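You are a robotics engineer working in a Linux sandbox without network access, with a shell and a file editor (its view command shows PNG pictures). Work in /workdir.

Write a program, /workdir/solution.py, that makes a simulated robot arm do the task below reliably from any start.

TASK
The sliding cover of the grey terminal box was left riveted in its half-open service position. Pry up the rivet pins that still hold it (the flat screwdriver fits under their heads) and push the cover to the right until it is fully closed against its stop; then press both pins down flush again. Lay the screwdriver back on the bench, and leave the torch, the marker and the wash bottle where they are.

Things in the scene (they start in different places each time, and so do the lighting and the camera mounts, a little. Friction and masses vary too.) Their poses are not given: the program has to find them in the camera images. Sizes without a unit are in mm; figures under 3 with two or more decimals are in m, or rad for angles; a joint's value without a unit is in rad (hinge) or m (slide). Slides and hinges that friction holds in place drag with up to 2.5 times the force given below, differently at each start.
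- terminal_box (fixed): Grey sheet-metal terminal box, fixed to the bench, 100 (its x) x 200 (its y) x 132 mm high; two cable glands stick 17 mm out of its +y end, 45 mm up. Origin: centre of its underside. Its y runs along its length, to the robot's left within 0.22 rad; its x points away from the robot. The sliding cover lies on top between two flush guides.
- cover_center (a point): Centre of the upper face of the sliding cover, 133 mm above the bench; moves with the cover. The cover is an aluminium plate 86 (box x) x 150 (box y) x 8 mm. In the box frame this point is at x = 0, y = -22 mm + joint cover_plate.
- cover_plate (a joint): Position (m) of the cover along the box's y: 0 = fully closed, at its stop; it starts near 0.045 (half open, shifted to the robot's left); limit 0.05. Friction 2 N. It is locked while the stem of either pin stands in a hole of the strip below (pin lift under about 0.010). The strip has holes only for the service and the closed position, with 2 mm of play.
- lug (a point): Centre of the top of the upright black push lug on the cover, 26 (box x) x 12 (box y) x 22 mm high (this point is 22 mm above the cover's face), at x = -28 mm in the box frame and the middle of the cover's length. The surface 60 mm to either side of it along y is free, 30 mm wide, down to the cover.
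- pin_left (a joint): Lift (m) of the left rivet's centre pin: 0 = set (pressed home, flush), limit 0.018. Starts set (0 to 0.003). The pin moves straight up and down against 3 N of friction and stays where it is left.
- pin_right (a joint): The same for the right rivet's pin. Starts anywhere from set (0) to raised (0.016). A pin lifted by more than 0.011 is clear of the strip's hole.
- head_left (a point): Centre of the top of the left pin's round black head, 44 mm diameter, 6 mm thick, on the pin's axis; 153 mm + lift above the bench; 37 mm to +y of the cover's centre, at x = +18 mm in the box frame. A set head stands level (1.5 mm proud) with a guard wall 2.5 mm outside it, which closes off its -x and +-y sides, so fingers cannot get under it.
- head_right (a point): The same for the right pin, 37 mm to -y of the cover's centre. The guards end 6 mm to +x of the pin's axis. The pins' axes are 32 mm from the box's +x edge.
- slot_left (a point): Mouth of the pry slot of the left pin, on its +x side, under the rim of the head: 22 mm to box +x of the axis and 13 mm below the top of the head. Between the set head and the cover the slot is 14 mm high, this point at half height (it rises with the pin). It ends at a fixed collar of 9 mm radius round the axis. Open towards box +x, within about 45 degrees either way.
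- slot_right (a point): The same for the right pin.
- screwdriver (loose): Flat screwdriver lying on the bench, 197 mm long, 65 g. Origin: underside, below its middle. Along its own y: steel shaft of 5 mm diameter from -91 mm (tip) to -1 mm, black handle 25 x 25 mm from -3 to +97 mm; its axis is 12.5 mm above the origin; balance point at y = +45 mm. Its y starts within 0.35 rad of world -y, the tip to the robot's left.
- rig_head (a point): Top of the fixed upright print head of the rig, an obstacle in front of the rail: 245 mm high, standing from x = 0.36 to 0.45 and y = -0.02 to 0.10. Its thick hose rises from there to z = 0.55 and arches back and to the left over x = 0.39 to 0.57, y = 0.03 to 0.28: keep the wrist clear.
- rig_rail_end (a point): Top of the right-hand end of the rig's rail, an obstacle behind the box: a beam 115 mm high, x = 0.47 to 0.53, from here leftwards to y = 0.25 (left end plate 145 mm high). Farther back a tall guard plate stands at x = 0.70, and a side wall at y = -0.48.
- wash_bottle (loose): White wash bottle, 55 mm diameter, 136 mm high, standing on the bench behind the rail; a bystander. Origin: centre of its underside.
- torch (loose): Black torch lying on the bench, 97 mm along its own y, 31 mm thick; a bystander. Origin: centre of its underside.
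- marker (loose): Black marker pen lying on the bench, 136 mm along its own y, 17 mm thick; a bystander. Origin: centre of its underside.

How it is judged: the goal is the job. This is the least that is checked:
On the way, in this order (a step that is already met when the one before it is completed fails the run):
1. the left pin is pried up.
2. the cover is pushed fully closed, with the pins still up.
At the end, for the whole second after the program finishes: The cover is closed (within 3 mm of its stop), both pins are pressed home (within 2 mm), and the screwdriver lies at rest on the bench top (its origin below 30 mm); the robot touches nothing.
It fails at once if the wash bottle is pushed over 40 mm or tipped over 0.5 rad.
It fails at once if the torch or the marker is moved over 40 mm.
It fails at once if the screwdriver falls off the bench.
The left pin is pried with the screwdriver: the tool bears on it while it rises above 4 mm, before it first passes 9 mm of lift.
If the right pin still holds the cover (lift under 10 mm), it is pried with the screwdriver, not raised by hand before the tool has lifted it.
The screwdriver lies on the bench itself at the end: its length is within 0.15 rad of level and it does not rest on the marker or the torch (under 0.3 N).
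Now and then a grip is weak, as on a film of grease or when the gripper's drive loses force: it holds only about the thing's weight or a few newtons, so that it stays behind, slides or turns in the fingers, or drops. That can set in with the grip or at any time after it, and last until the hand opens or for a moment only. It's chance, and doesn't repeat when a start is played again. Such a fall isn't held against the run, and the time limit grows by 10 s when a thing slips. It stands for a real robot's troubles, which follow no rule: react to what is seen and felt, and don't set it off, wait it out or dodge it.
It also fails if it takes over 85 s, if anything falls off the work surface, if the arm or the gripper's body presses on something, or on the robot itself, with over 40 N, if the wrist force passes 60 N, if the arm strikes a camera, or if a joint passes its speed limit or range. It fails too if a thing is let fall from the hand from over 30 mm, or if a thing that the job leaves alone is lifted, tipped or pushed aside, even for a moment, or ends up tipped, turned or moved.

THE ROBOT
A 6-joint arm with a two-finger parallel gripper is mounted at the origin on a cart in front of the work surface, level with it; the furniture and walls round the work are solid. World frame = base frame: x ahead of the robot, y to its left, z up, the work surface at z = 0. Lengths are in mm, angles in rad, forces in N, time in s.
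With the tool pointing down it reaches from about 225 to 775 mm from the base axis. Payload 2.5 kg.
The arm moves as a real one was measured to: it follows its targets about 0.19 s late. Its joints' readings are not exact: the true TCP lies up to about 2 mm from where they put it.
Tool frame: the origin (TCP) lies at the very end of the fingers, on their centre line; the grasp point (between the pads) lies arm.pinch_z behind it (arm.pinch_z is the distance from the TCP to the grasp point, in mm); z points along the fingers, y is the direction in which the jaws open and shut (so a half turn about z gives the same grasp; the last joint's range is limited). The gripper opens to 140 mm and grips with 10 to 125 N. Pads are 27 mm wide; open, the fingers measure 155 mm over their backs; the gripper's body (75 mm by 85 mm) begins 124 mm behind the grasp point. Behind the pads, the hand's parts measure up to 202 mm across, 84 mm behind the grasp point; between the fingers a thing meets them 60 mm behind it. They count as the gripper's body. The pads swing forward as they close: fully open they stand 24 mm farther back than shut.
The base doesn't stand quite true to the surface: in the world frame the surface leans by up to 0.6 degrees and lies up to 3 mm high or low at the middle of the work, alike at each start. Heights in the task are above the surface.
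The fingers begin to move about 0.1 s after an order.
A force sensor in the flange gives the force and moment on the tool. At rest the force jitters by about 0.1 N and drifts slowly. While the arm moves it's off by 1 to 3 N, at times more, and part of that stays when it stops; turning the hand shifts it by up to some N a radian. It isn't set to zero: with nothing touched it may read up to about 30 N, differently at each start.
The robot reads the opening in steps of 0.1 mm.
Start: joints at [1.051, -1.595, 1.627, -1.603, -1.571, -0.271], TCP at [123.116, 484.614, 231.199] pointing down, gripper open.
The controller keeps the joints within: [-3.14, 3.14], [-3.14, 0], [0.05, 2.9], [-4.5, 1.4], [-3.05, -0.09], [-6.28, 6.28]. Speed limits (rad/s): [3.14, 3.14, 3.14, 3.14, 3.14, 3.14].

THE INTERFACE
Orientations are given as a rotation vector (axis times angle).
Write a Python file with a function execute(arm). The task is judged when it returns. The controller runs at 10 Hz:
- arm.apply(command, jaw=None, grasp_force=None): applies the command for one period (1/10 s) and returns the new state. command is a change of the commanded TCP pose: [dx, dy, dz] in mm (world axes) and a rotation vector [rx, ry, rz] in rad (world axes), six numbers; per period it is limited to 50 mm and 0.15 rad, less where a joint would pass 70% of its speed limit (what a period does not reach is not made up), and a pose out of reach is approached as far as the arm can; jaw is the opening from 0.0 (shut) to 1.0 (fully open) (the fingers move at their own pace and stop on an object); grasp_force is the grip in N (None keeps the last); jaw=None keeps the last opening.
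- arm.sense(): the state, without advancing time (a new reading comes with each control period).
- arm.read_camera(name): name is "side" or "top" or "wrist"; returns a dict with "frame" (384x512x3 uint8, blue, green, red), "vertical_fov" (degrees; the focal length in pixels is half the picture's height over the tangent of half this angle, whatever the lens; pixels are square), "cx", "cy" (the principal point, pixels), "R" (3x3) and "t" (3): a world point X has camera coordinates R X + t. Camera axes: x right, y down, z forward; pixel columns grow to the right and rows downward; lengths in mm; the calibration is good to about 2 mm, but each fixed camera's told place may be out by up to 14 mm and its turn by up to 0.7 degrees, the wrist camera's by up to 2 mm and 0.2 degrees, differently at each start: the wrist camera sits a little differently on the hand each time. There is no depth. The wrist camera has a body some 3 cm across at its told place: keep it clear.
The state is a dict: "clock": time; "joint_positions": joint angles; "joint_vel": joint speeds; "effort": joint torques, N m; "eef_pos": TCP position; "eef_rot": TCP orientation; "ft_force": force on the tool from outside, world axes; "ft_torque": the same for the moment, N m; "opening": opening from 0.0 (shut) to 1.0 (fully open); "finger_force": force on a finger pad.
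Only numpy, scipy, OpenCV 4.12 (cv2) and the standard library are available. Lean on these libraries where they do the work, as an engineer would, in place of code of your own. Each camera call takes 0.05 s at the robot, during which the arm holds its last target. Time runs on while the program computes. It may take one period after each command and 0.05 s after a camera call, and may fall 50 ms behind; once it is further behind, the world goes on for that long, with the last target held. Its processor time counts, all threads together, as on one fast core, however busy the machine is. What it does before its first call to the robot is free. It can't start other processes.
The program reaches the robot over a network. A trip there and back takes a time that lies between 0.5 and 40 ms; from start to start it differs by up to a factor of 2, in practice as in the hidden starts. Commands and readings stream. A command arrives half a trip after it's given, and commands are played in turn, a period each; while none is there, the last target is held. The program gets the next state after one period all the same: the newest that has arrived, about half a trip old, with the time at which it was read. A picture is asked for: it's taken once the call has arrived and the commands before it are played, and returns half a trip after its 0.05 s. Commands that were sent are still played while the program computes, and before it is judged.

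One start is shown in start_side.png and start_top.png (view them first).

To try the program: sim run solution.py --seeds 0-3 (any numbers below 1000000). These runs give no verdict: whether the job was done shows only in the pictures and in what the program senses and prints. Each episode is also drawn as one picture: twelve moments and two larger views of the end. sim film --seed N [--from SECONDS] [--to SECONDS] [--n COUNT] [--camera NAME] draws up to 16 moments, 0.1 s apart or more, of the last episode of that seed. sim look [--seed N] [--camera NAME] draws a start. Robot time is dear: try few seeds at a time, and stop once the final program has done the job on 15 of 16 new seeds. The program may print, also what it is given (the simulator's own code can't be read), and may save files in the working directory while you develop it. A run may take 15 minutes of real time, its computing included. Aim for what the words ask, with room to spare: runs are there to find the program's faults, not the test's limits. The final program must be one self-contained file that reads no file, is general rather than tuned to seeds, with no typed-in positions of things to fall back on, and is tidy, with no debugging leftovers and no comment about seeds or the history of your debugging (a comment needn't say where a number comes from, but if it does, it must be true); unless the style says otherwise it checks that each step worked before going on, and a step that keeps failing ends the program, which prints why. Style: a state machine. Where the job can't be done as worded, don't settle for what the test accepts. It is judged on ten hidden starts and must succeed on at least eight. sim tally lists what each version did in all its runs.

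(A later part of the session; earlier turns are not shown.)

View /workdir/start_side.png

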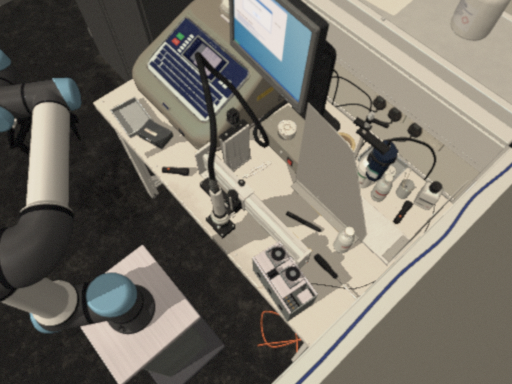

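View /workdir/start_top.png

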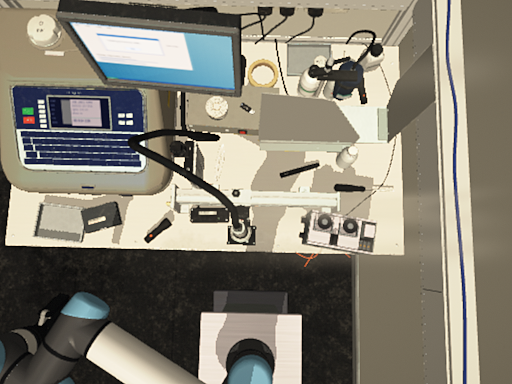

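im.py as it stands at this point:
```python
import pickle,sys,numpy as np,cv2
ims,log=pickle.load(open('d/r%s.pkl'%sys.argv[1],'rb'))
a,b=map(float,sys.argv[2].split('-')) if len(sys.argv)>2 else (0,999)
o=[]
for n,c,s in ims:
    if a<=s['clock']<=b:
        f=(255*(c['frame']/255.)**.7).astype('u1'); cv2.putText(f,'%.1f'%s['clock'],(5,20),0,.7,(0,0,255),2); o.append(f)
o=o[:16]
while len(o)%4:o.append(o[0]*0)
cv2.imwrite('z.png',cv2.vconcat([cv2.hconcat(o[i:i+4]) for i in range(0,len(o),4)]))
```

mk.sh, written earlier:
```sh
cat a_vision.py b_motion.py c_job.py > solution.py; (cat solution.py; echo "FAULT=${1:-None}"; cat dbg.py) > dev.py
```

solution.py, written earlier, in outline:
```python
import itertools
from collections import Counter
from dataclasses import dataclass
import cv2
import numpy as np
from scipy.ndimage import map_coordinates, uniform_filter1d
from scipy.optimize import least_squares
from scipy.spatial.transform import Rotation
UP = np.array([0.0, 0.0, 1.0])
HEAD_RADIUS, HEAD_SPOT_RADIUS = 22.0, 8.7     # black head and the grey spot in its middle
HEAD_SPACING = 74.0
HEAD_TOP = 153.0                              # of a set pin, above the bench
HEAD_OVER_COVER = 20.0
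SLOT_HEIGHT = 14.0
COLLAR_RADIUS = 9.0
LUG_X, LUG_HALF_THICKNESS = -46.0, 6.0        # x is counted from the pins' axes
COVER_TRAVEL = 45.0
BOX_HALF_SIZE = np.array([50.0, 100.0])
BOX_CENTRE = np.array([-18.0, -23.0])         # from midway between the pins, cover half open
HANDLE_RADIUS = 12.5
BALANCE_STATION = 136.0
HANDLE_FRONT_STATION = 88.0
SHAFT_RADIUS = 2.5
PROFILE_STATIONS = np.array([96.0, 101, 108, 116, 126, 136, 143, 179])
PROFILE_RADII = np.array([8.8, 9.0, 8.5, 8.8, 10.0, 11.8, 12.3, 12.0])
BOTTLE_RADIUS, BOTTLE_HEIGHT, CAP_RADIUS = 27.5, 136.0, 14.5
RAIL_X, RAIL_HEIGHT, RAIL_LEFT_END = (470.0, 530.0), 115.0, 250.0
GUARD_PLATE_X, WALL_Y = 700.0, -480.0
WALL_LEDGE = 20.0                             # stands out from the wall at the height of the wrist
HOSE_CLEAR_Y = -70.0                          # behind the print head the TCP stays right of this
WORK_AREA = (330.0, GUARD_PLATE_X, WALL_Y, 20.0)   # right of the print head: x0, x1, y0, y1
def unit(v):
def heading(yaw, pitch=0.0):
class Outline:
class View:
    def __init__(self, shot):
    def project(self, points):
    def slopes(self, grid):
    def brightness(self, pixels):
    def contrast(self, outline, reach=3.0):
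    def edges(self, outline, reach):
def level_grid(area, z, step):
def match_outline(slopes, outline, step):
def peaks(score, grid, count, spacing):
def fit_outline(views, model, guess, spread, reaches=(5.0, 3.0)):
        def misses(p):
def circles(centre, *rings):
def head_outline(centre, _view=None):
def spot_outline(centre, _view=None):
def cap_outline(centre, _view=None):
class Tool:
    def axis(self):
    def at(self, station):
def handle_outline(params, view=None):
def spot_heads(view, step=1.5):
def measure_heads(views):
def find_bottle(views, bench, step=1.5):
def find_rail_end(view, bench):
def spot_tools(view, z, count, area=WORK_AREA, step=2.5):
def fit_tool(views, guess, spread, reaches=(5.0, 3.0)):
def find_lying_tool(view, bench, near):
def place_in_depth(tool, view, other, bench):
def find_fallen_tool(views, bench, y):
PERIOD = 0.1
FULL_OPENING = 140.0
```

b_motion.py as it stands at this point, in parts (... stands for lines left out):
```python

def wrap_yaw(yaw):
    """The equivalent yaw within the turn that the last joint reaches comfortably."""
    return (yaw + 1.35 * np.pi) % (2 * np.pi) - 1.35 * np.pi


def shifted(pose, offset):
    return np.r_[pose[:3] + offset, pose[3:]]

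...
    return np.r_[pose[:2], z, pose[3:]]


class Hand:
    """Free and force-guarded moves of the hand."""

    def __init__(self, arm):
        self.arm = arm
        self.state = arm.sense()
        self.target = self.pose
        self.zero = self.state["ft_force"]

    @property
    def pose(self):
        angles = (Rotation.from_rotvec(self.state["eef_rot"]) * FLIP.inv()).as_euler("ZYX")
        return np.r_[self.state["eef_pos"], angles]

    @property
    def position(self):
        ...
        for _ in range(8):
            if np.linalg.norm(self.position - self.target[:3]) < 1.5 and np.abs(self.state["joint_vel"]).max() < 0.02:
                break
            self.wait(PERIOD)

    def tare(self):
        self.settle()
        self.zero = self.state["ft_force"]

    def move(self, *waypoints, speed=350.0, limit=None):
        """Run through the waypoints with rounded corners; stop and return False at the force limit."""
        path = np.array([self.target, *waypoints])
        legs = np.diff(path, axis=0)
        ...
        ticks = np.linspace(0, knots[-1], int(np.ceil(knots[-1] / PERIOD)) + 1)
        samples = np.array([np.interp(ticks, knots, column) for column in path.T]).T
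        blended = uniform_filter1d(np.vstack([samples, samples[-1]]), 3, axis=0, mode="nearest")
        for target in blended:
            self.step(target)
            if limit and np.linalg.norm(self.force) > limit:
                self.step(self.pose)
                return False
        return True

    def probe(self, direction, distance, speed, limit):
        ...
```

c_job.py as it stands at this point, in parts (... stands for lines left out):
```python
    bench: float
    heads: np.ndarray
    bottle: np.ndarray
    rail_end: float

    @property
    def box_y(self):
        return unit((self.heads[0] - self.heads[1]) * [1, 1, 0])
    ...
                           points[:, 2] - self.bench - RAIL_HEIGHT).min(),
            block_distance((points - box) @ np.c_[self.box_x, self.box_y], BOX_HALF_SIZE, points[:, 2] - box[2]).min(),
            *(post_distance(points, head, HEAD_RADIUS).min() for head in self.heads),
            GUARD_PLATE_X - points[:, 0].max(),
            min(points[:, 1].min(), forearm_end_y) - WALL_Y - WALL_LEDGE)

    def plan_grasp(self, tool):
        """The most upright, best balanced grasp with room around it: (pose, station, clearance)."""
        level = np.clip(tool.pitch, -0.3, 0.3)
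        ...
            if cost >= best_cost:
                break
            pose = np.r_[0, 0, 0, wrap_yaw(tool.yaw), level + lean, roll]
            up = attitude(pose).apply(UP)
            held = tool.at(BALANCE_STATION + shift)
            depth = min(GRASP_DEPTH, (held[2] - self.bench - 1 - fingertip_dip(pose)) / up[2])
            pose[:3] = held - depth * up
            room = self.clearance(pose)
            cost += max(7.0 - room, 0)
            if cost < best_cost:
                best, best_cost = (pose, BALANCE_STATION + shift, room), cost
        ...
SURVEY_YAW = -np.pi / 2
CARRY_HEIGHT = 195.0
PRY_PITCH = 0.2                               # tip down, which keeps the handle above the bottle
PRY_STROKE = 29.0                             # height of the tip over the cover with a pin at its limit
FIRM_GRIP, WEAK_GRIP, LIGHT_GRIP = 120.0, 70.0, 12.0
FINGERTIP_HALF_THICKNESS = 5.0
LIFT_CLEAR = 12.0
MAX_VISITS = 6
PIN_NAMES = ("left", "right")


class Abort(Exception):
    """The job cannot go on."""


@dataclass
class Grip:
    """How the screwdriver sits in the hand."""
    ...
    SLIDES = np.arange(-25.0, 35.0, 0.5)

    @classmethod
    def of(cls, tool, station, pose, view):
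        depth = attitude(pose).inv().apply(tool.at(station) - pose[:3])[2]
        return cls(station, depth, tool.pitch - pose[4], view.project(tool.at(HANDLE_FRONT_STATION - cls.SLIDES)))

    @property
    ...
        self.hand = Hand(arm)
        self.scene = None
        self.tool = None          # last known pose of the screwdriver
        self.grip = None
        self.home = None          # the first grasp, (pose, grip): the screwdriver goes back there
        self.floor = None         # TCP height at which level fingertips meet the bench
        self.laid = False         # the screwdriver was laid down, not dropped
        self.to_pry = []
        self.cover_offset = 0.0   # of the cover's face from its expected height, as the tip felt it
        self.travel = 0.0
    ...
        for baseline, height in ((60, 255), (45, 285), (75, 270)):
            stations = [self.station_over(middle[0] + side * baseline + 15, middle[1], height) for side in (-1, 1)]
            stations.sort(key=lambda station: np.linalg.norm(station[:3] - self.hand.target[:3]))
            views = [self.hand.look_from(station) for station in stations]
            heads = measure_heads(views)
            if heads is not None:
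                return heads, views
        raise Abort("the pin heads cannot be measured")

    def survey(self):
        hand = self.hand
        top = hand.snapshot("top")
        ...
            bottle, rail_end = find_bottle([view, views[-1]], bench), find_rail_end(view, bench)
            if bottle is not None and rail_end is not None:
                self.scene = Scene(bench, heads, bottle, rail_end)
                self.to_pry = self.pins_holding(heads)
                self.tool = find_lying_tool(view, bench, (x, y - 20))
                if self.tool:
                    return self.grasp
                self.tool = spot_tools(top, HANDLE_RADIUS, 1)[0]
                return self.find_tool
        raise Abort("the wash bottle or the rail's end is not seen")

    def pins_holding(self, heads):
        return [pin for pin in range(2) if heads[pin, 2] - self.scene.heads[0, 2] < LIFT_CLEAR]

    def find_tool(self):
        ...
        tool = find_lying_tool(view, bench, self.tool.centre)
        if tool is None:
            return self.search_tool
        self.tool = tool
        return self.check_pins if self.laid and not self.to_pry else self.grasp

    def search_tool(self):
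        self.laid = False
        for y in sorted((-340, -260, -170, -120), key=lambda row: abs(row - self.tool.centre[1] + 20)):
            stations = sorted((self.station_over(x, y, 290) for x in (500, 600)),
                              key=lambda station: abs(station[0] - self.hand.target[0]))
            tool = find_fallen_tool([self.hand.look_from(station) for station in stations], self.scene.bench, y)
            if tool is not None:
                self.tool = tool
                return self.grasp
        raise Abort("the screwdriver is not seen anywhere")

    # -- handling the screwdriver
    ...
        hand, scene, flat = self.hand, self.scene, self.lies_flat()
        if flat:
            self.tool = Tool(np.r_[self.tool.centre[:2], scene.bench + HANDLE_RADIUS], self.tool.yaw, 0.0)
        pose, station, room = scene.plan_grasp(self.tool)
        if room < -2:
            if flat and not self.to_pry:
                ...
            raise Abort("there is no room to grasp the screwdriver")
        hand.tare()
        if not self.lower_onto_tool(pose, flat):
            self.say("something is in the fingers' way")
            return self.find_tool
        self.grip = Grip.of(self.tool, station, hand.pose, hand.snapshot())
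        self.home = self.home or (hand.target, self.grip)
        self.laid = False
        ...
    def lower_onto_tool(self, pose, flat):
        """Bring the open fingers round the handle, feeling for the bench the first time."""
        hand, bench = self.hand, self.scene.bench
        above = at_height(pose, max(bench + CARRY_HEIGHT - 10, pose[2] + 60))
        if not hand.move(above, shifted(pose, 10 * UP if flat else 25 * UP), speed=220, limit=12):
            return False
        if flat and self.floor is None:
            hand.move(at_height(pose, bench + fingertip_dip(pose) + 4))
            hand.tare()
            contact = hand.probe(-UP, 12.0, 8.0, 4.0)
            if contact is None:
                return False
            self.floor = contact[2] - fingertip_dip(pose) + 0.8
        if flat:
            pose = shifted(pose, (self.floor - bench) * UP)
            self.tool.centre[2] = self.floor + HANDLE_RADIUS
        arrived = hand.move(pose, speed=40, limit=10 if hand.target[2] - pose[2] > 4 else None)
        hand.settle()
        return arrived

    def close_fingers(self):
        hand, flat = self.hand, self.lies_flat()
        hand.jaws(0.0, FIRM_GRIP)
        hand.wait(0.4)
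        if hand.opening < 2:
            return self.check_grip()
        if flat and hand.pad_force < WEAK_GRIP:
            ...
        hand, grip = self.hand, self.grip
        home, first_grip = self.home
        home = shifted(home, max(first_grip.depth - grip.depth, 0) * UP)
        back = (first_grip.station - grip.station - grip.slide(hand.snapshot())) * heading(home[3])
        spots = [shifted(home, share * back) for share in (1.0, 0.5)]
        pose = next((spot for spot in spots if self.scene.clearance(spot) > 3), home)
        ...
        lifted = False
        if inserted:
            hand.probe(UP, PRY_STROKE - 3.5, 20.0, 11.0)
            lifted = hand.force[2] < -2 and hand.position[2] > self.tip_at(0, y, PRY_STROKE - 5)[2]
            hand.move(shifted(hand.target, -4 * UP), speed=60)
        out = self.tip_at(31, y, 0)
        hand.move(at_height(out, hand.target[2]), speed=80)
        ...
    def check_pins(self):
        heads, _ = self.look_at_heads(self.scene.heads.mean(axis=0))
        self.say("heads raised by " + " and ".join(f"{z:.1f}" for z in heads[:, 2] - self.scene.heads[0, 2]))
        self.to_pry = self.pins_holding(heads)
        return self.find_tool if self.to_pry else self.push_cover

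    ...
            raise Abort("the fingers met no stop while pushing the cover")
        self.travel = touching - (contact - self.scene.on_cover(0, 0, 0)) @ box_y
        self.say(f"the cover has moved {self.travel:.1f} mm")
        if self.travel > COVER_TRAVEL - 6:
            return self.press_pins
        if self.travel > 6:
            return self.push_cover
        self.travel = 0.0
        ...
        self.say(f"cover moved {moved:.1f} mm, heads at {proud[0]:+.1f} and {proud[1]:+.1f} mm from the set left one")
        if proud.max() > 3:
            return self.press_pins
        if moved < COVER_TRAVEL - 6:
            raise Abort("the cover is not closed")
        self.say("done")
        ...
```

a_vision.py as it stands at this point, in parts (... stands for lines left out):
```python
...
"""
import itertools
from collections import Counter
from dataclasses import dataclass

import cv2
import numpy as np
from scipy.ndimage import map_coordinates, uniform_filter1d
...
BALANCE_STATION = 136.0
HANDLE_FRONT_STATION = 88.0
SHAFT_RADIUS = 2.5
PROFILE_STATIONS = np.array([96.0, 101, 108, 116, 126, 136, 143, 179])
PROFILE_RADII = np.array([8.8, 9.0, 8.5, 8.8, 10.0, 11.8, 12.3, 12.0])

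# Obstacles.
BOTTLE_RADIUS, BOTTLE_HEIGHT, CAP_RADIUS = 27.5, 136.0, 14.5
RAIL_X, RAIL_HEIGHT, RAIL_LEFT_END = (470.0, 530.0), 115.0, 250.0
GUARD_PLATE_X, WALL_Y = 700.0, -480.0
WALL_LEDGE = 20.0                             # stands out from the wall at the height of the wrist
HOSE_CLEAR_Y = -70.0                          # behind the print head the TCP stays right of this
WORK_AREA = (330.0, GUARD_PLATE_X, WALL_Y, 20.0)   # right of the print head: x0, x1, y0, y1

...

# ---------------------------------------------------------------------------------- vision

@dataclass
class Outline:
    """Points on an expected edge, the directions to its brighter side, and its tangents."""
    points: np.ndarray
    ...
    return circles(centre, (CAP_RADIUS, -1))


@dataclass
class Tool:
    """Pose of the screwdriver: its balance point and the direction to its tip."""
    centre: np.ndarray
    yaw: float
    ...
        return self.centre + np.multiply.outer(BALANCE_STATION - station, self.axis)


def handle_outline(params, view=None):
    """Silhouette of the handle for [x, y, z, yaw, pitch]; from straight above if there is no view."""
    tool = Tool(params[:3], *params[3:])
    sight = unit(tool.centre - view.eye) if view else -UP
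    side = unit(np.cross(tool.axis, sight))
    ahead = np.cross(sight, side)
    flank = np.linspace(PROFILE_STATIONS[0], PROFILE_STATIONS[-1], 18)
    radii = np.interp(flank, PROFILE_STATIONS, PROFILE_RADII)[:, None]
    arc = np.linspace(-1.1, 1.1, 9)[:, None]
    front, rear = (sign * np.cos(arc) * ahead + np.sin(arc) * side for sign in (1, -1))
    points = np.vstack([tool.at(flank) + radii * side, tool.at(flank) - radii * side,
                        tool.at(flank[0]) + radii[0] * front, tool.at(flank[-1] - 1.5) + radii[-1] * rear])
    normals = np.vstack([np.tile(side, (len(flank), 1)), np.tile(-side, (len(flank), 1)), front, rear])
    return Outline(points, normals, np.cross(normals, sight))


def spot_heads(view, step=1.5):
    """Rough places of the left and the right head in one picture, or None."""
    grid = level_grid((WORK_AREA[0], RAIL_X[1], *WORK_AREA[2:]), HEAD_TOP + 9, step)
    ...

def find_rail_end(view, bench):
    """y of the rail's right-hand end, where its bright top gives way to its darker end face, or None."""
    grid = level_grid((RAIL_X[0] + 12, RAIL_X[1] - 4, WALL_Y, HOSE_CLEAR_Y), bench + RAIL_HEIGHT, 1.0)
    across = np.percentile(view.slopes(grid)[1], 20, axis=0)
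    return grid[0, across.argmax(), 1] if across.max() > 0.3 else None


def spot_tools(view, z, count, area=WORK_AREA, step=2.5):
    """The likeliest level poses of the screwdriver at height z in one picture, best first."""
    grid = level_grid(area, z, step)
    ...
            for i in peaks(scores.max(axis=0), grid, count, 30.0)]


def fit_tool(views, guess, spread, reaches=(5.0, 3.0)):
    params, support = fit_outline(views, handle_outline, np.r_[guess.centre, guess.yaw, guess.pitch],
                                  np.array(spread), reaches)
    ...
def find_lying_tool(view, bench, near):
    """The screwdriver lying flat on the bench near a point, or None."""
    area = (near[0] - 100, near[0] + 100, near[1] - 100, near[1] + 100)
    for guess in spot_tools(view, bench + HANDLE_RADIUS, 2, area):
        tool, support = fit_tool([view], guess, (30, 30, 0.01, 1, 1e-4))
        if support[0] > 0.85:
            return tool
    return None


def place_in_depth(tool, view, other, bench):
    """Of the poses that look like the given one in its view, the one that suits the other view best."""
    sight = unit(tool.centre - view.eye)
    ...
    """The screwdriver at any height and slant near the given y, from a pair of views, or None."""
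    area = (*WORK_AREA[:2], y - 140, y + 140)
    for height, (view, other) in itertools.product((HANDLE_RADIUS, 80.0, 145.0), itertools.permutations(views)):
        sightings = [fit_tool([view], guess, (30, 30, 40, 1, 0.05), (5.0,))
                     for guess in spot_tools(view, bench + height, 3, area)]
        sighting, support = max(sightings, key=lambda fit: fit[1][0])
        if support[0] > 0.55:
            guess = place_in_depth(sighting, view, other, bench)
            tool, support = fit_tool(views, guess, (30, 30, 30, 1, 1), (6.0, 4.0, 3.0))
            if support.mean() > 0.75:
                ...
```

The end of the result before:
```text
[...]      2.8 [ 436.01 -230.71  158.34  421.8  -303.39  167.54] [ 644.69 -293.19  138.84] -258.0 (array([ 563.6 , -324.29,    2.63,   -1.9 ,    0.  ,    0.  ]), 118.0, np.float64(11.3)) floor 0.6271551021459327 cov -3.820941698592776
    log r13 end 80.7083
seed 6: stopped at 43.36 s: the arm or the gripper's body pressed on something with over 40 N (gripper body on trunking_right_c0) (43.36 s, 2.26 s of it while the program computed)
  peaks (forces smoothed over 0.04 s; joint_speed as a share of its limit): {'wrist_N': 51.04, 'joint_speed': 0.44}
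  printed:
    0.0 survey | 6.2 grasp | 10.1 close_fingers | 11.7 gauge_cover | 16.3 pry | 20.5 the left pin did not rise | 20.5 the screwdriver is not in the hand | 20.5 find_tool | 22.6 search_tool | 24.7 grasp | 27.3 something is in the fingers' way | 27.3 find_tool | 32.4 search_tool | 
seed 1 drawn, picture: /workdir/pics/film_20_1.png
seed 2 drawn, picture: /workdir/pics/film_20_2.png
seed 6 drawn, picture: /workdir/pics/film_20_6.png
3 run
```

```bash
cd /workdir; ls d | grep '^r' | tr '\n' ' '; python3 im.py 14 20-41; cp z.png z1.png; python3 im.py 13 20-45; cp z.png z2.png; sim film --seed 6 --from 18 --to 43.3 --n 16 --camera wrist
```

View /workdir/z1.png

View /workdir/z2.png

View /workdir/pics/film_20_6.png

```text
r0.pkl r1.pkl r10.pkl r11.pkl r12.pkl r13.pkl r14.pkl r2.pkl r3.pkl r4.pkl r5.pkl r6.pkl r7.pkl r8.pkl r9.pkl picture: /workdir/pics/part_0_6.png
```

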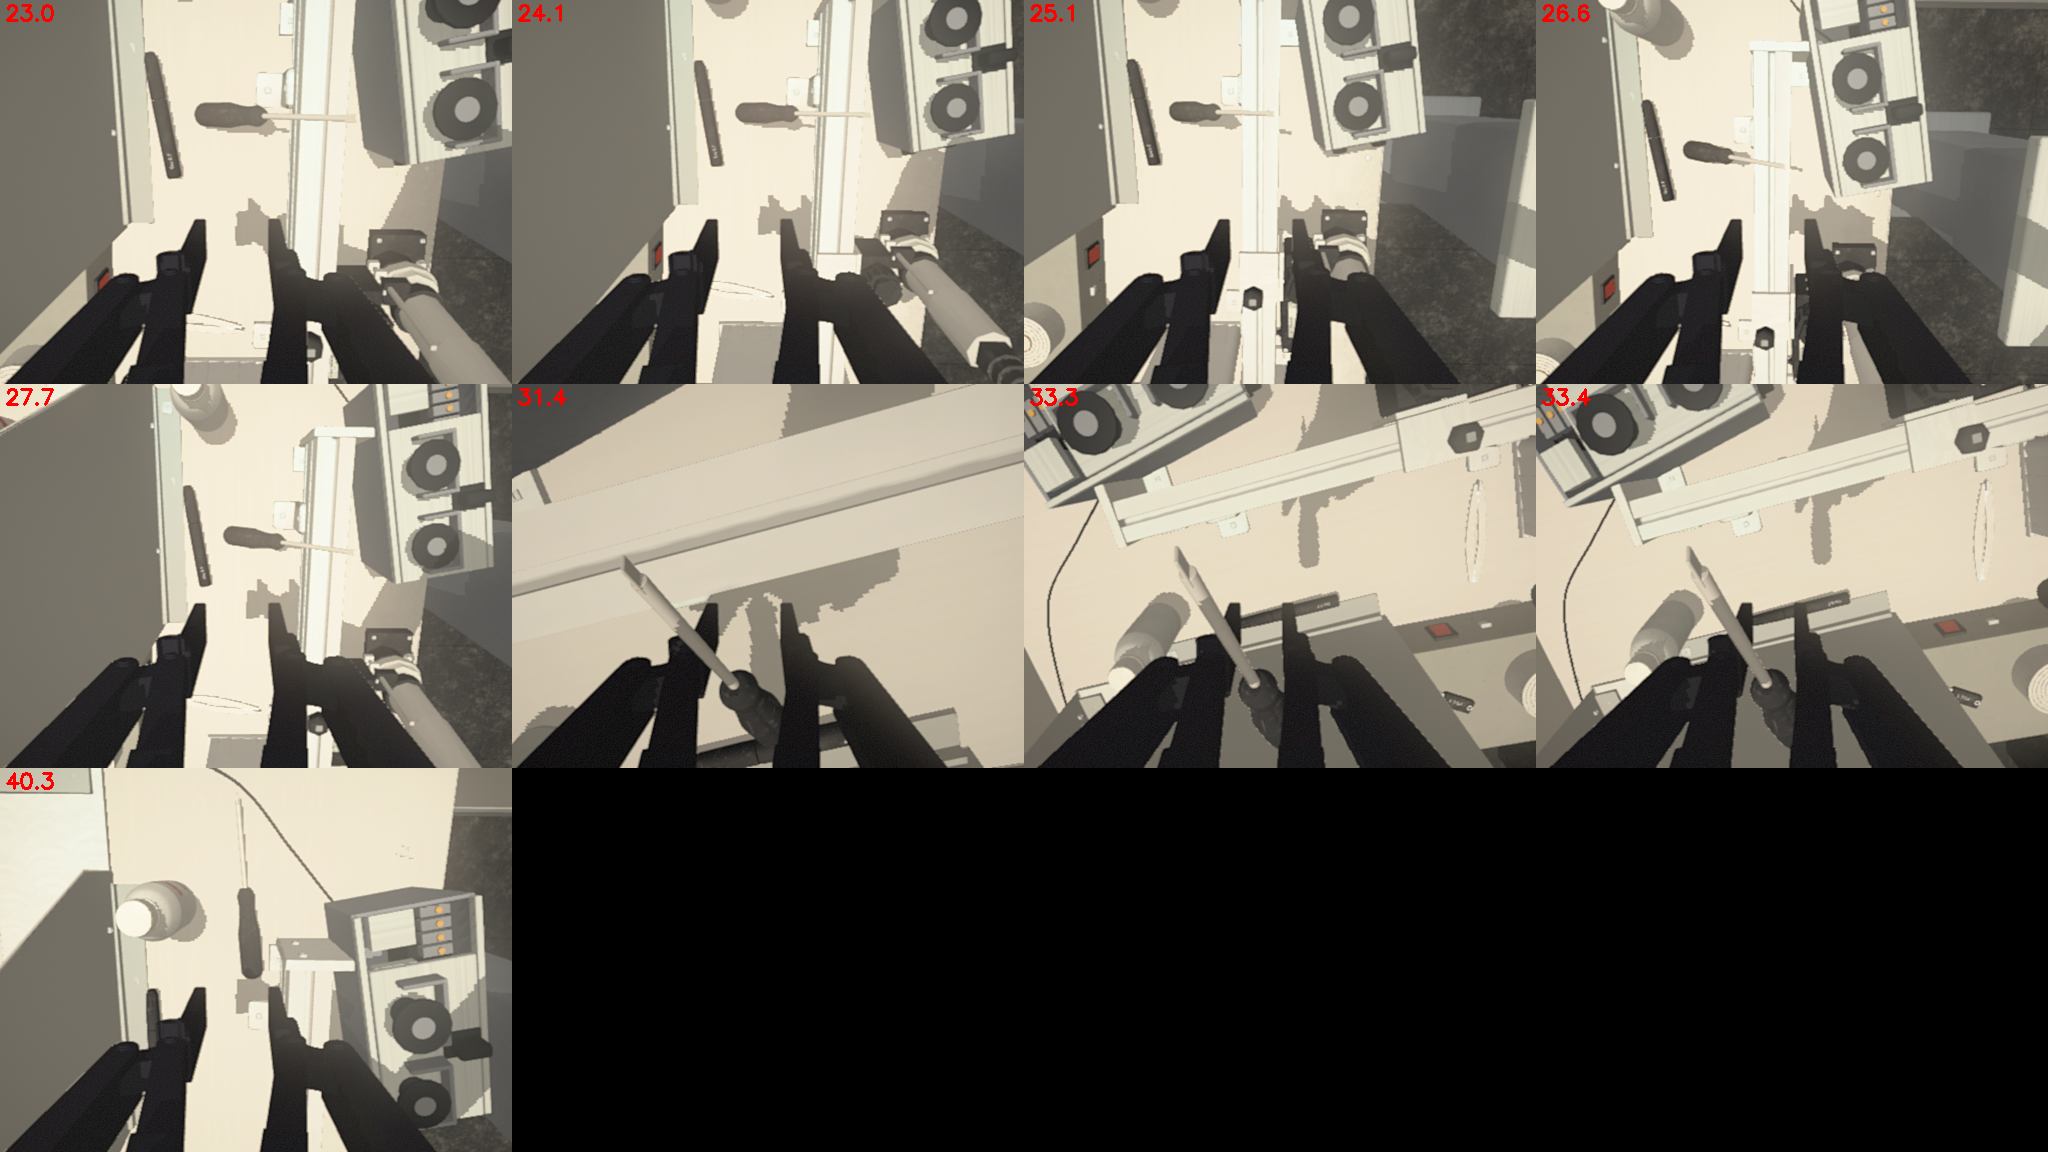

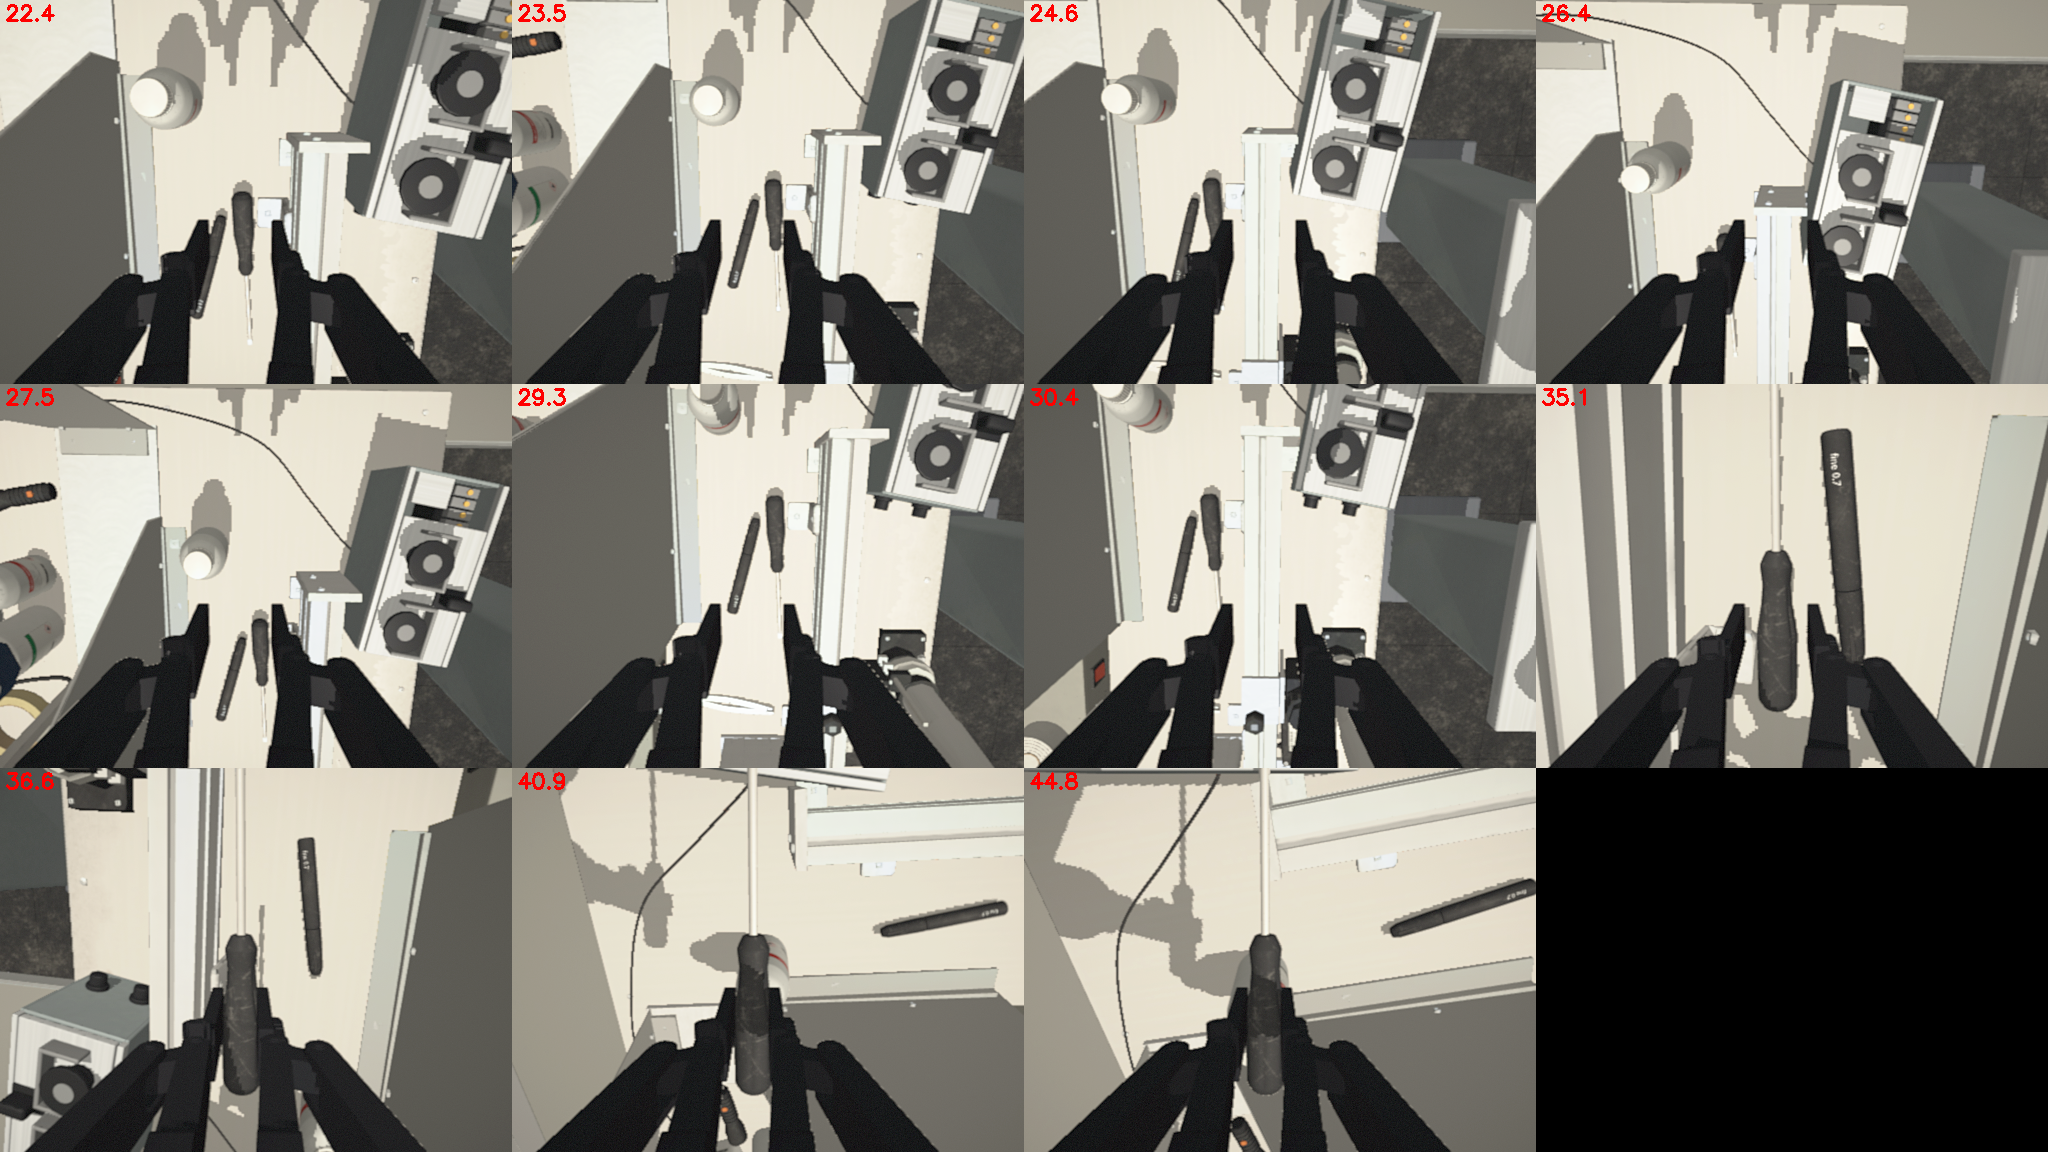

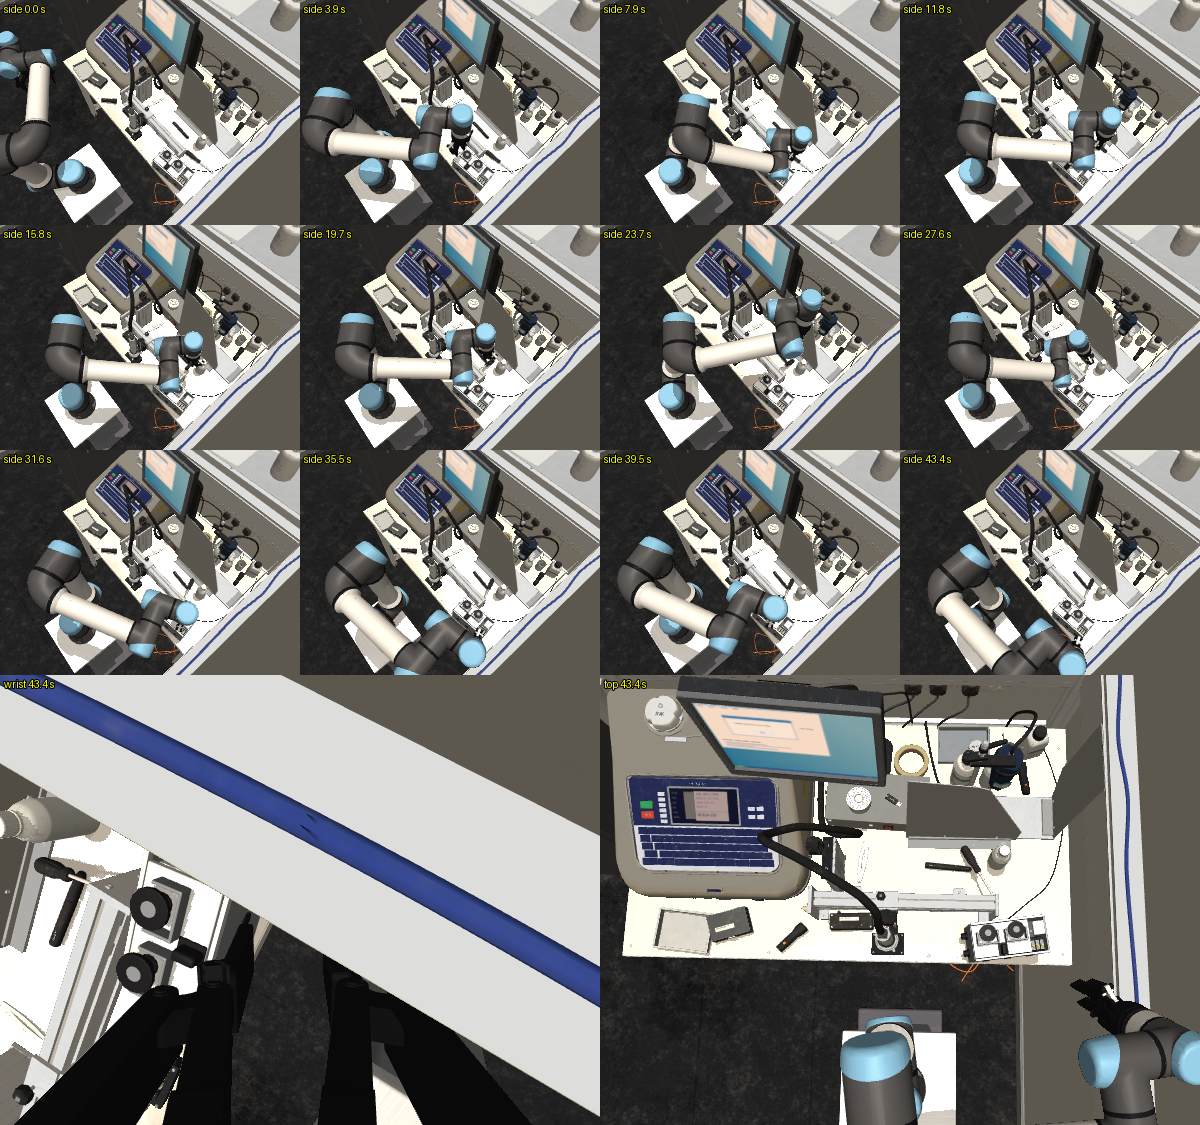

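```bash
cd /workdir; python3 - <<'E'
def sub(s,a,b):
    assert s.count(a)==1,(s.count(a),a); return s.replace(a,b)
s=open('b_motion.py').read()
s=sub(s,"(yaw + 1.35 * np.pi) % (2 * np.pi) - 1.35 * np.pi","(yaw + 1.75 * np.pi) % (2 * np.pi) - 1.75 * np.pi")
s=sub(s,'''def shifted(pose''','''def pose_of(position, rotation):
    yaw, pitch, roll = rotation.as_euler("ZYX")
    return np.r_[position, wrap_yaw(yaw), pitch, roll]


def shifted(pose''')
s=sub(s,'''        self.target = self.pose
''','''        self.target = pose_of(self.position, self.attitude)
        self.target[3] = (self.target[3] + np.pi) % (2 * np.pi) - np.pi
''')
s=sub(s,'''    def pose(self):
        angles = (Rotation.from_rotvec(self.state["eef_rot"]) * FLIP.inv()).as_euler("ZYX")
        return np.r_[self.state["eef_pos"], angles]
''','''    def attitude(self):
        return Rotation.from_rotvec(self.state["eef_rot"]) * FLIP.inv()
''')
s=sub(s,'''        self.target = pose_of(self.position, self.attitude)
        self.target[3] = (self.target[3] + np.pi) % (2 * np.pi) - np.pi
''','''        self.target = np.r_[self.position, self.attitude.as_euler("ZYX")]
''')
s=sub(s,'''        for target in blended:
            self.step(target)
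            if limit and np.linalg.norm(self.force) > limit:
                self.step(self.pose)
                return False
''','''        for done, target in enumerate(blended):
            self.step(target)
            if limit and np.linalg.norm(self.force) > limit:
                for earlier in (done - 2, done - 4):      # the arm is about three periods behind
                    self.step(blended[max(earlier, 0)])
                return False
''')
s=sub(s,"stop and return False at","back off and return False at")
s=sub(s,"/ 1.25)","/ 1.35)")
s=sub(s,'''                break
            self.wait(PERIOD)
''','''                return
            self.wait(PERIOD)
        if np.linalg.norm(self.position - self.target[:3]) > 15:
            raise Abort("the arm does not reach its target")
''')
s=sub(s,'''class Hand:''','''class Abort(Exception):
    """The job cannot go on."""


class Hand:''')
open('b_motion.py','w').write(s)

s=open('a_vision.py').read()
a=s.index("PROFILE_STATIONS ="); b=s.index("# Obstacles.")
s=s[:a]+'''# Silhouettes as (station, radius) of a row of balls; the marker is described in the same way.
HANDLE_PROFILE = np.array([(96, 8.8), (101, 9.0), (108, 8.5), (116, 8.8), (126, 10.0), (136, 11.8),
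                           (143, 12.3), (177.5, 12.0)])
MARKER_RADIUS, MARKER_LENGTH = 8.5, 136.0
MARKER_PROFILE = np.array([(BALANCE_STATION + side * (MARKER_LENGTH / 2 - MARKER_RADIUS), MARKER_RADIUS)
                           for side in (-1, 1)])

'''+s[b:]
s=sub(s,'''def handle_outline(params, view=None):
    """Silhouette of the handle for [x, y, z, yaw, pitch]; from straight above if there is no view."""''','''def rod_outline(profile, params, view=None):
    """Silhouette of a black rod at [x, y, z, yaw, pitch]; from straight above if there is no view."""''')
s=sub(s,"np.linspace(PROFILE_STATIONS[0], PROFILE_STATIONS[-1], 18)","np.linspace(profile[0, 0], profile[-1, 0], 18)")
s=sub(s,"np.interp(flank, PROFILE_STATIONS, PROFILE_RADII)","np.interp(flank, *profile.T)")
s=sub(s,"tool.at(flank[-1] - 1.5)","tool.at(flank[-1])")
s=sub(s,'''def spot_heads(''','''handle_outline = partial(rod_outline, HANDLE_PROFILE)
marker_outline = partial(rod_outline, MARKER_PROFILE)


def spot_heads(''')
s=sub(s,"from dataclasses import dataclass\n","from dataclasses import dataclass\nfrom functools import partial\n")
a=s.index("def spot_tools"); b=s.index("def place_in_depth")
s=s[:a]+'''def spot_rods(view, model, z, count, area=WORK_AREA, step=2.5):
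    """The likeliest level poses of a rod at height z in one picture, best first."""
    grid = level_grid(area, z, step)
    slopes = view.slopes(grid)
    yaws = np.linspace(-np.pi, np.pi, 40, endpoint=False)
    scores = np.array([match_outline(slopes, model(np.array([0, 0, 0, yaw, 0])), step) for yaw in yaws])
    return [Rod(grid[i], yaws[scores[:, i[0], i[1]].argmax()], 0.0)
            for i in peaks(scores.max(axis=0), grid, count, 30.0)]


def fit_rod(views, model, guess, spread, reaches=(5.0, 3.0)):
    params, support = fit_outline(views, model, np.r_[guess.centre, guess.yaw, guess.pitch], np.array(spread), reaches)
    return Rod(params[:3], *params[3:]), support


def find_lying_rod(view, model, z, near, least_support):
    """A rod lying level at height z near a point, or None."""
    area = (near[0] - 130, near[0] + 130, near[1] - 150, near[1] + 150)
    for guess in spot_rods(view, model, z, 3, area):
        rod, support = fit_rod([view], model, guess, (30, 30, 0.01, 1, 1e-4))
        if support[0] > least_support:
            return rod
    return None


def find_lying_tool(view, bench, near):
    return find_lying_rod(view, handle_outline, bench + HANDLE_RADIUS, near, 0.85)


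def find_marker(view, bench, near):
    return find_lying_rod(view, marker_outline, bench + MARKER_RADIUS, near, 0.68)


'''+s[b:]
s=s.replace("Tool(","Rod(").replace("class Tool:","class Rod:").replace('"""Pose of the screwdriver: its balance point and the direction to its tip."""','"""Pose of the screwdriver (its balance point and the direction to its tip) or of the marker."""')
s=s.replace("fit_tool([view], guess","fit_rod([view], handle_outline, guess").replace("fit_tool(views, guess","fit_rod(views, handle_outline, guess").replace("spot_tools(view, bench","spot_rods(view, handle_outline, bench")
a=s.index("def rod_outline"); b=s.index("handle_outline = ")
s=s[:a]+s[a:b].replace("tool","rod")+s[b:]
open('a_vision.py','w').write(s)

s=open('c_job.py').read()
s=s.replace("Tool(","Rod(").replace("spot_tools(top, ","spot_rods(top, handle_outline, ")
s=sub(s,'''class Abort(Exception):
    """The job cannot go on."""


''','')
s=sub(s,"    rail_end: float\n","    rail_end: float\n    marker: Rod = None        # looked for only once the screwdriver has fallen\n")
s=sub(s,'''            GUARD_PLATE_X - points[:, 0].max(),
''','''            rod_distance(points, self.marker, MARKER_LENGTH, MARKER_RADIUS).min() if self.marker else np.inf,
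            GUARD_PLATE_X - points[:, 0].max(),
            HOSE_Y - HAND_SECTIONS[-1, 1] - wrist[1],
''')
s=sub(s,'''@dataclass
class Scene''','''def rod_distance(points, rod, length, radius):
    along = np.clip((points - rod.centre) @ rod.axis, radius - length / 2, length / 2 - radius)
    return np.linalg.norm(points - rod.centre - np.outer(along, rod.axis), axis=1) - radius


@dataclass
class Scene''')
a=s.index("    def plan_grasp"); b=s.index("            up = attitude(pose).apply(UP)")
s=s[:a]+'''    def plan_grasp(self, tool, blocked):
        """The most upright, best balanced grasp with room around it and away from the blocked poses.

        Returns the hand's pose, the station that it holds and its clearance."""
        upright = np.clip(tool.pitch, -0.3, 0.3) - tool.pitch
        options = sorted((abs(shift) / 8 + abs(roll) / 0.07 + abs(lean) / 0.1, shift, roll, lean)
                         for shift in (0, -6, -12, -18, 8, 16, 26)
                         for roll in (0, -0.08, 0.08, -0.16, 0.16, -0.25, 0.25)
                         for lean in (0, -0.12, 0.12, -0.25, 0.25))
        best, best_cost = None, np.inf
        for cost, shift, roll, lean in options:
            if cost >= best_cost:
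                break
            pose = pose_of(np.zeros(3), Rotation.from_euler("ZYX", [tool.yaw, tool.pitch, roll])
                           * Rotation.from_euler("y", upright + lean))
'''+s[b:]
s=sub(s,"cost += max(7.0 - room, 0)","cost += max(7.0 - room, 0) + 10 * sum(np.linalg.norm((pose - other)[:2]) < 10 for other in blocked)")
s=sub(s,'''    def of(cls, tool, station, pose, view):
        depth = attitude(pose).inv().apply(tool.at(station) - pose[:3])[2]
        return cls(station, depth, tool.pitch - pose[4], view''','''    def of(cls, tool, station, hand):
        held, axis = hand.attitude.inv().apply([tool.at(station) - hand.position, tool.axis])
        return cls(station, held[2], -np.arcsin(axis[2]), hand.snapshot()''')
s=sub(s,"Grip.of(self.tool, station, hand.pose, hand.snapshot())","Grip.of(self.tool, station, hand)")
s=sub(s,"scene.plan_grasp(self.tool)","scene.plan_grasp(self.tool, self.blocked)")
s=sub(s,'''            self.say("something is in the fingers' way")
''','''            self.say("something is in the fingers' way")
            self.blocked.append(pose)
''')
s=sub(s,"        self.grip = None\n","        self.grip = None\n        self.blocked = []         # grasp poses that the fingers could not reach\n")
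a=s.index("        above = at_height(pose, max(bench + CARRY_HEIGHT - 10"); b=s.index("    def close_fingers")
s=s[:a]+'''        above = at_height(pose, max(bench + CARRY_HEIGHT - 10, pose[2] + 60))
        first = flat and self.floor is None
        near = at_height(pose, bench + fingertip_dip(pose) + 4) if first else shifted(pose, 18 * UP)
        if not hand.move(above, near, speed=220, limit=12):
            return False
        hand.tare()
        if first:
            contact = hand.probe(-UP, 12.0, 8.0, 4.0)
            if contact is None:
                return False
            self.floor = contact[2] - fingertip_dip(pose) + 0.8
        if flat:
            pose = shifted(pose, (self.floor - bench) * UP)
            self.tool.centre[2] = self.floor + HANDLE_RADIUS
        if first:
            hand.move(pose)
        else:
            hand.probe(-UP, hand.target[2] - pose[2], 15.0, 4.0)
        hand.settle()
        return hand.target[2] - pose[2] < 5

'''+s[b:]
s=sub(s,'''        self.tool = tool
        return self.check_pins if''','''        self.tool = tool
        if not self.laid:
            self.scene.marker = find_marker(view, bench, tool.centre) or self.scene.marker
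        return self.check_pins if''')
s=sub(s,'''            tool = find_fallen_tool([self.hand.look_from(station) for station in stations], self.scene.bench, y)
            if tool is not None:
                self.tool = tool
''','''            views = [self.hand.look_from(station) for station in stations]
            tool = find_fallen_tool(views, scene.bench, y)
            if tool is not None:
                self.tool = tool
                markers = (find_marker(view, scene.bench, tool.centre) for view in views)
                scene.marker = next(filter(None, markers), scene.marker)
''')
s=sub(s,'''        self.laid = False
        for y in sorted((-340, -260, -170, -120), key=lambda row: abs(row - self.tool.centre[1] + 20)):''','''        scene, self.laid = self.scene, False
        for y in sorted((-340, -260, -180, -120), key=lambda row: abs(row - self.tool.centre[1] - 30)):''')
s=sub(s,'''        back = (first_grip.station - grip.station - grip.slide(hand.snapshot())) * heading(home[3])''','''        slide = grip.slide(hand.snapshot()) if abs(grip.pitch) < 0.3 else 0.0
        back = (first_grip.station - grip.station - slide) * heading(home[3])''')
s=sub(s,"PRY_STROKE = 29.0 ","PRY_STROKE = 30.5 ")
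s=sub(s,"PRY_STROKE - 5)","PRY_STROKE - 6.5)").replace("shifted(hand.target, -4 * UP), speed=60","shifted(hand.target, -5 * UP), speed=60")
s=sub(s,"LIFT_CLEAR = 12.0\n","LIFT_CLEAR = 11.0\n")
s=sub(s,"self.to_pry = self.pins_holding(heads)\n                self.tool","self.to_pry = self.pins_below(LIFT_CLEAR + 1.5, heads)\n                self.tool")
s=sub(s,"self.pins_holding(heads)","self.pins_below(LIFT_CLEAR, heads)")
s=sub(s,'''    def pins_holding(self, heads):
        return [pin for pin in range(2) if heads[pin, 2] - self.scene.heads[0, 2] < LIFT_CLEAR]''','''    def pins_below(self, lift, heads):
        """The pins that stand less than a given lift above the left one as it started."""
        return [pin for pin in range(2) if heads[pin, 2] - self.scene.heads[0, 2] < lift]''')
s=s.replace("HOSE_CLEAR_Y","HOSE_Y - 100")
s=sub(s,"if moved < COVER_TRAVEL - 6:","if moved < COVER_TRAVEL - 3:")
s=sub(s,"self.travel > COVER_TRAVEL - 6:","self.travel > COVER_TRAVEL - 7:")
s=sub(s,"if self.travel > 6:","if self.travel > 8:")
open('c_job.py','w').write(s)
s=open('a_vision.py').read()
s=sub(s,"HOSE_CLEAR_Y = -70.0                          # behind the print head the TCP stays right of this","HOSE_Y = 30.0                                 # the print head's hose arches to the left of this")
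s=s.replace("HOSE_CLEAR_Y","HOSE_Y - 100")
open('a_vision.py','w').write(s)
E
sh mk.sh "('pry',2.4,5)"; cat > t3.py <<'E'
from solution import *
import pickle,time
np.set_printoptions(precision=2,suppress=True)
for k in (13,14):
    ims,log=pickle.load(open('d/r%d.pkl'%k,'rb'))
    for n,c,s in ims:
        if 22<s['clock']<31:
            v=View(c); t=time.time(); print(k,s['clock'],find_marker(v,2.5,(590,-170)),find_lying_tool(v,2.5,(590,-220)),round(time.time()-t,2))
E
python3 t3.py | sed 's/np.float64//g'; sim run dev.py --seeds 6,3,5
```

```text
13 22.375 None Rod(centre=array([ 576.36, -137.66,   15.  ]), yaw=(1.6152383611636776), pitch=(-2.6416024686268966e-07)) 0.54
13 23.5083 Rod(centre=array([620.19, -93.88,  11.  ]), yaw=(-1.8297320952403944), pitch=(3.877423679736945e-07)) Rod(centre=array([ 576.63, -137.22,   15.  ]), yaw=(1.6157424879612228), pitch=(1.668833719068175e-08)) 0.36
13 24.575 None None 0.48
13 26.425 None None 0.5
13 27.4917 Rod(centre=array([621.46, -94.11,  11.  ]), yaw=(-1.8311927622475255), pitch=(5.195510777210791e-07)) Rod(centre=array([ 577.76, -137.25,   15.  ]), yaw=(1.6195524273072308), pitch=(-2.4023785870029444e-07)) 0.41
13 29.325 Rod(centre=array([618.59, -94.25,  11.  ]), yaw=(-1.832932481390549), pitch=(1.271321006835323e-07)) Rod(centre=array([ 575.18, -136.88,   15.  ]), yaw=(1.6168451444010377), pitch=(3.6151049915252825e-08)) 0.38
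13 30.3917 Rod(centre=array([618.54, -95.57,  11.  ]), yaw=(-1.834040185857139), pitch=(2.1553877558819872e-07)) Rod(centre=array([ 575.01, -138.59,   15.  ]), yaw=(1.6162014107635674), pitch=(7.398170663571732e-08)) 0.32
14 22.9583 Rod(centre=array([ 663.06, -134.23,   11.  ]), yaw=(-1.4249063887055582), pitch=(3.861235064296921e-08)) None 0.4
14 24.075 Rod(centre=array([ 663.09, -133.74,   11.  ]), yaw=(-1.4212137656417314), pitch=(3.67545025142104e-08)) None 0.43
14 25.1417 Rod(centre=array([ 663.44, -135.12,   11.  ]), yaw=(-1.424715433838764), pitch=(7.202417613250103e-09)) None 0.49
14 26.6333 Rod(centre=array([ 664.07, -135.18,   11.  ]), yaw=(-1.4264149124350742), pitch=(7.918829119633077e-09)) None 0.44
14 27.7 Rod(centre=array([ 663.83, -133.87,   11.  ]), yaw=(-1.4250971683981062), pitch=(6.675950842747656e-08)) None 0.4
seed 6: ran (59.53 s, 0.72 s of it while the program computed)
  peaks (forces smoothed over 0.04 s; joint_speed as a share of its limit): {'wrist_N': 20.51, 'joint_speed': 0.5}
  printed:
    0.0 survey | 5.9 grasp | 9.6 close_fingers | 11.2 gauge_cover | 15.9 pry | 20.1 the left pin did not rise | 20.1 the screwdriver is not in the hand | 20.1 find_tool | 22.1 search_tool | 24.2 grasp | 28.4 close_fingers | 29.8 lay_down | 34.4 the screwdriver does not reach the bench | 34.5 lay_down | 38.7 the screwdriver does not reach the bench | 38.8 lay_down | 43.3 the screwdriver does not reach the bench | 43.4 lay_down | 48.2 the screwdriver does not reach the bench | 48.3 lay_down | 53.1 the screwdriver does not reach the bench | 53.2 lay_down | 58.1 the screwdriver does not reach the bench | Stopped: step 'lay_down' keeps failing
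    
     4.5 [ 420.13 -223.73  159.98  429.88 -297.06  159.86] [ 642.93 -274.53  140.48] -259.0 (array([ 561.19, -301.74,    3.71,   -1.43,    0.  ,    0.08]), 136.0, np.float64(9.5)) floor 0.5556632272287976 cov -1.9425916753321815
    log r16 end 58.225
seed 3: ran (52.79 s, 0.42 s of it while the program computed)
  peaks (forces smoothed over 0.04 s; joint_speed as a share of its limit): {'wrist_N': 29.77, 'joint_speed': 0.51}
  printed:
    0.0 survey | 6.0 grasp | 9.5 close_fingers | 11.1 gauge_cover | 15.3 pry | 19.5 the left pin did not rise | 19.5 the screwdriver is not in the hand | 19.5 find_tool | 21.6 search_tool | 23.8 grasp | 27.6 close_fingers | 29.1 lay_down | 32.9 the screwdriver does not reach the bench | 33.0 lay_down | 36.6 the screwdriver does not reach the bench | 36.7 lay_down | 40.3 the screwdriver does not reach the bench | 40.4 lay_down | 44.0 the screwdriver does not reach the bench | 44.1 lay_down | 47.7 the screwdriver does not reach the bench | 47.8 lay_down | 51.4 the screwdriver does not reach the bench | Stopped: step 'lay_down' keeps failing
    
     2.1 [ 422.59 -234.07  157.6   424.36 -308.12  161.15] [ 649.95 -281.57  138.1 ] -260.0 (array([ 577.36, -318.16,    2.61,   -1.83,    0.  ,    0.  ]), 136.0, np.float64(11.3)) floor 0.6064881270756974 cov 1.060728735119966
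    log r15 end 51.475
seed 5: ran (82.88 s, 0.25 s of it while the program computed)
  peaks (forces smoothed over 0.04 s; joint_speed as a share of its limit): {'wrist_N': 21.67, 'joint_speed': 0.48}
  printed:
    0.0 survey | 5.8 grasp | 9.1 close_fingers | 10.7 gauge_cover | 15.0 pry | 19.3 the left pin did not rise | 19.3 the screwdriver is not in the hand | 19.3 find_tool | 21.5 grasp | 26.8 close_fingers | 28.4 the grip has gone weak (21 N) | 28.4 lay_down | 34.5 find_tool | 36.0 grasp | 39.3 close_fingers | 39.8 the grip is weak (7 N) | 40.2 close_fingers | 41.7 gauge_cover | 46.4 pry | 50.6 pry | 55.1 lay_down | 60.4 find_tool | 61.9 check_pins | 64.0 heads raised by 17.5 and 16.9 | 64.0 push_cover | 70.6 the cover has moved 42.5 mm | 70.6 press_pins | 78.1 verify | 81.5 cover moved 45.0 mm, heads at -0.9 and -1.3 mm from the set left one | 81.5 done | 
     0.8 [ 437.45 -164.74  156.29  420.88 -236.91  155.43] [ 643.89 -299.71  136.79] -261.0 (array([ 556.7 , -314.15,    3.61,   -1.63,    0.  ,    0.08]), 136.0, np.float64(9.6)) floor 0.448219571848663 cov 1.0151862441059905
    log r17 end 81.575
seed 3 drawn, picture: /workdir/pics/film_23_3.png
seed 5 drawn, picture: /workdir/pics/film_23_5.png
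seed 6 drawn, picture: /workdir/pics/film_23_6.png
3 run
```

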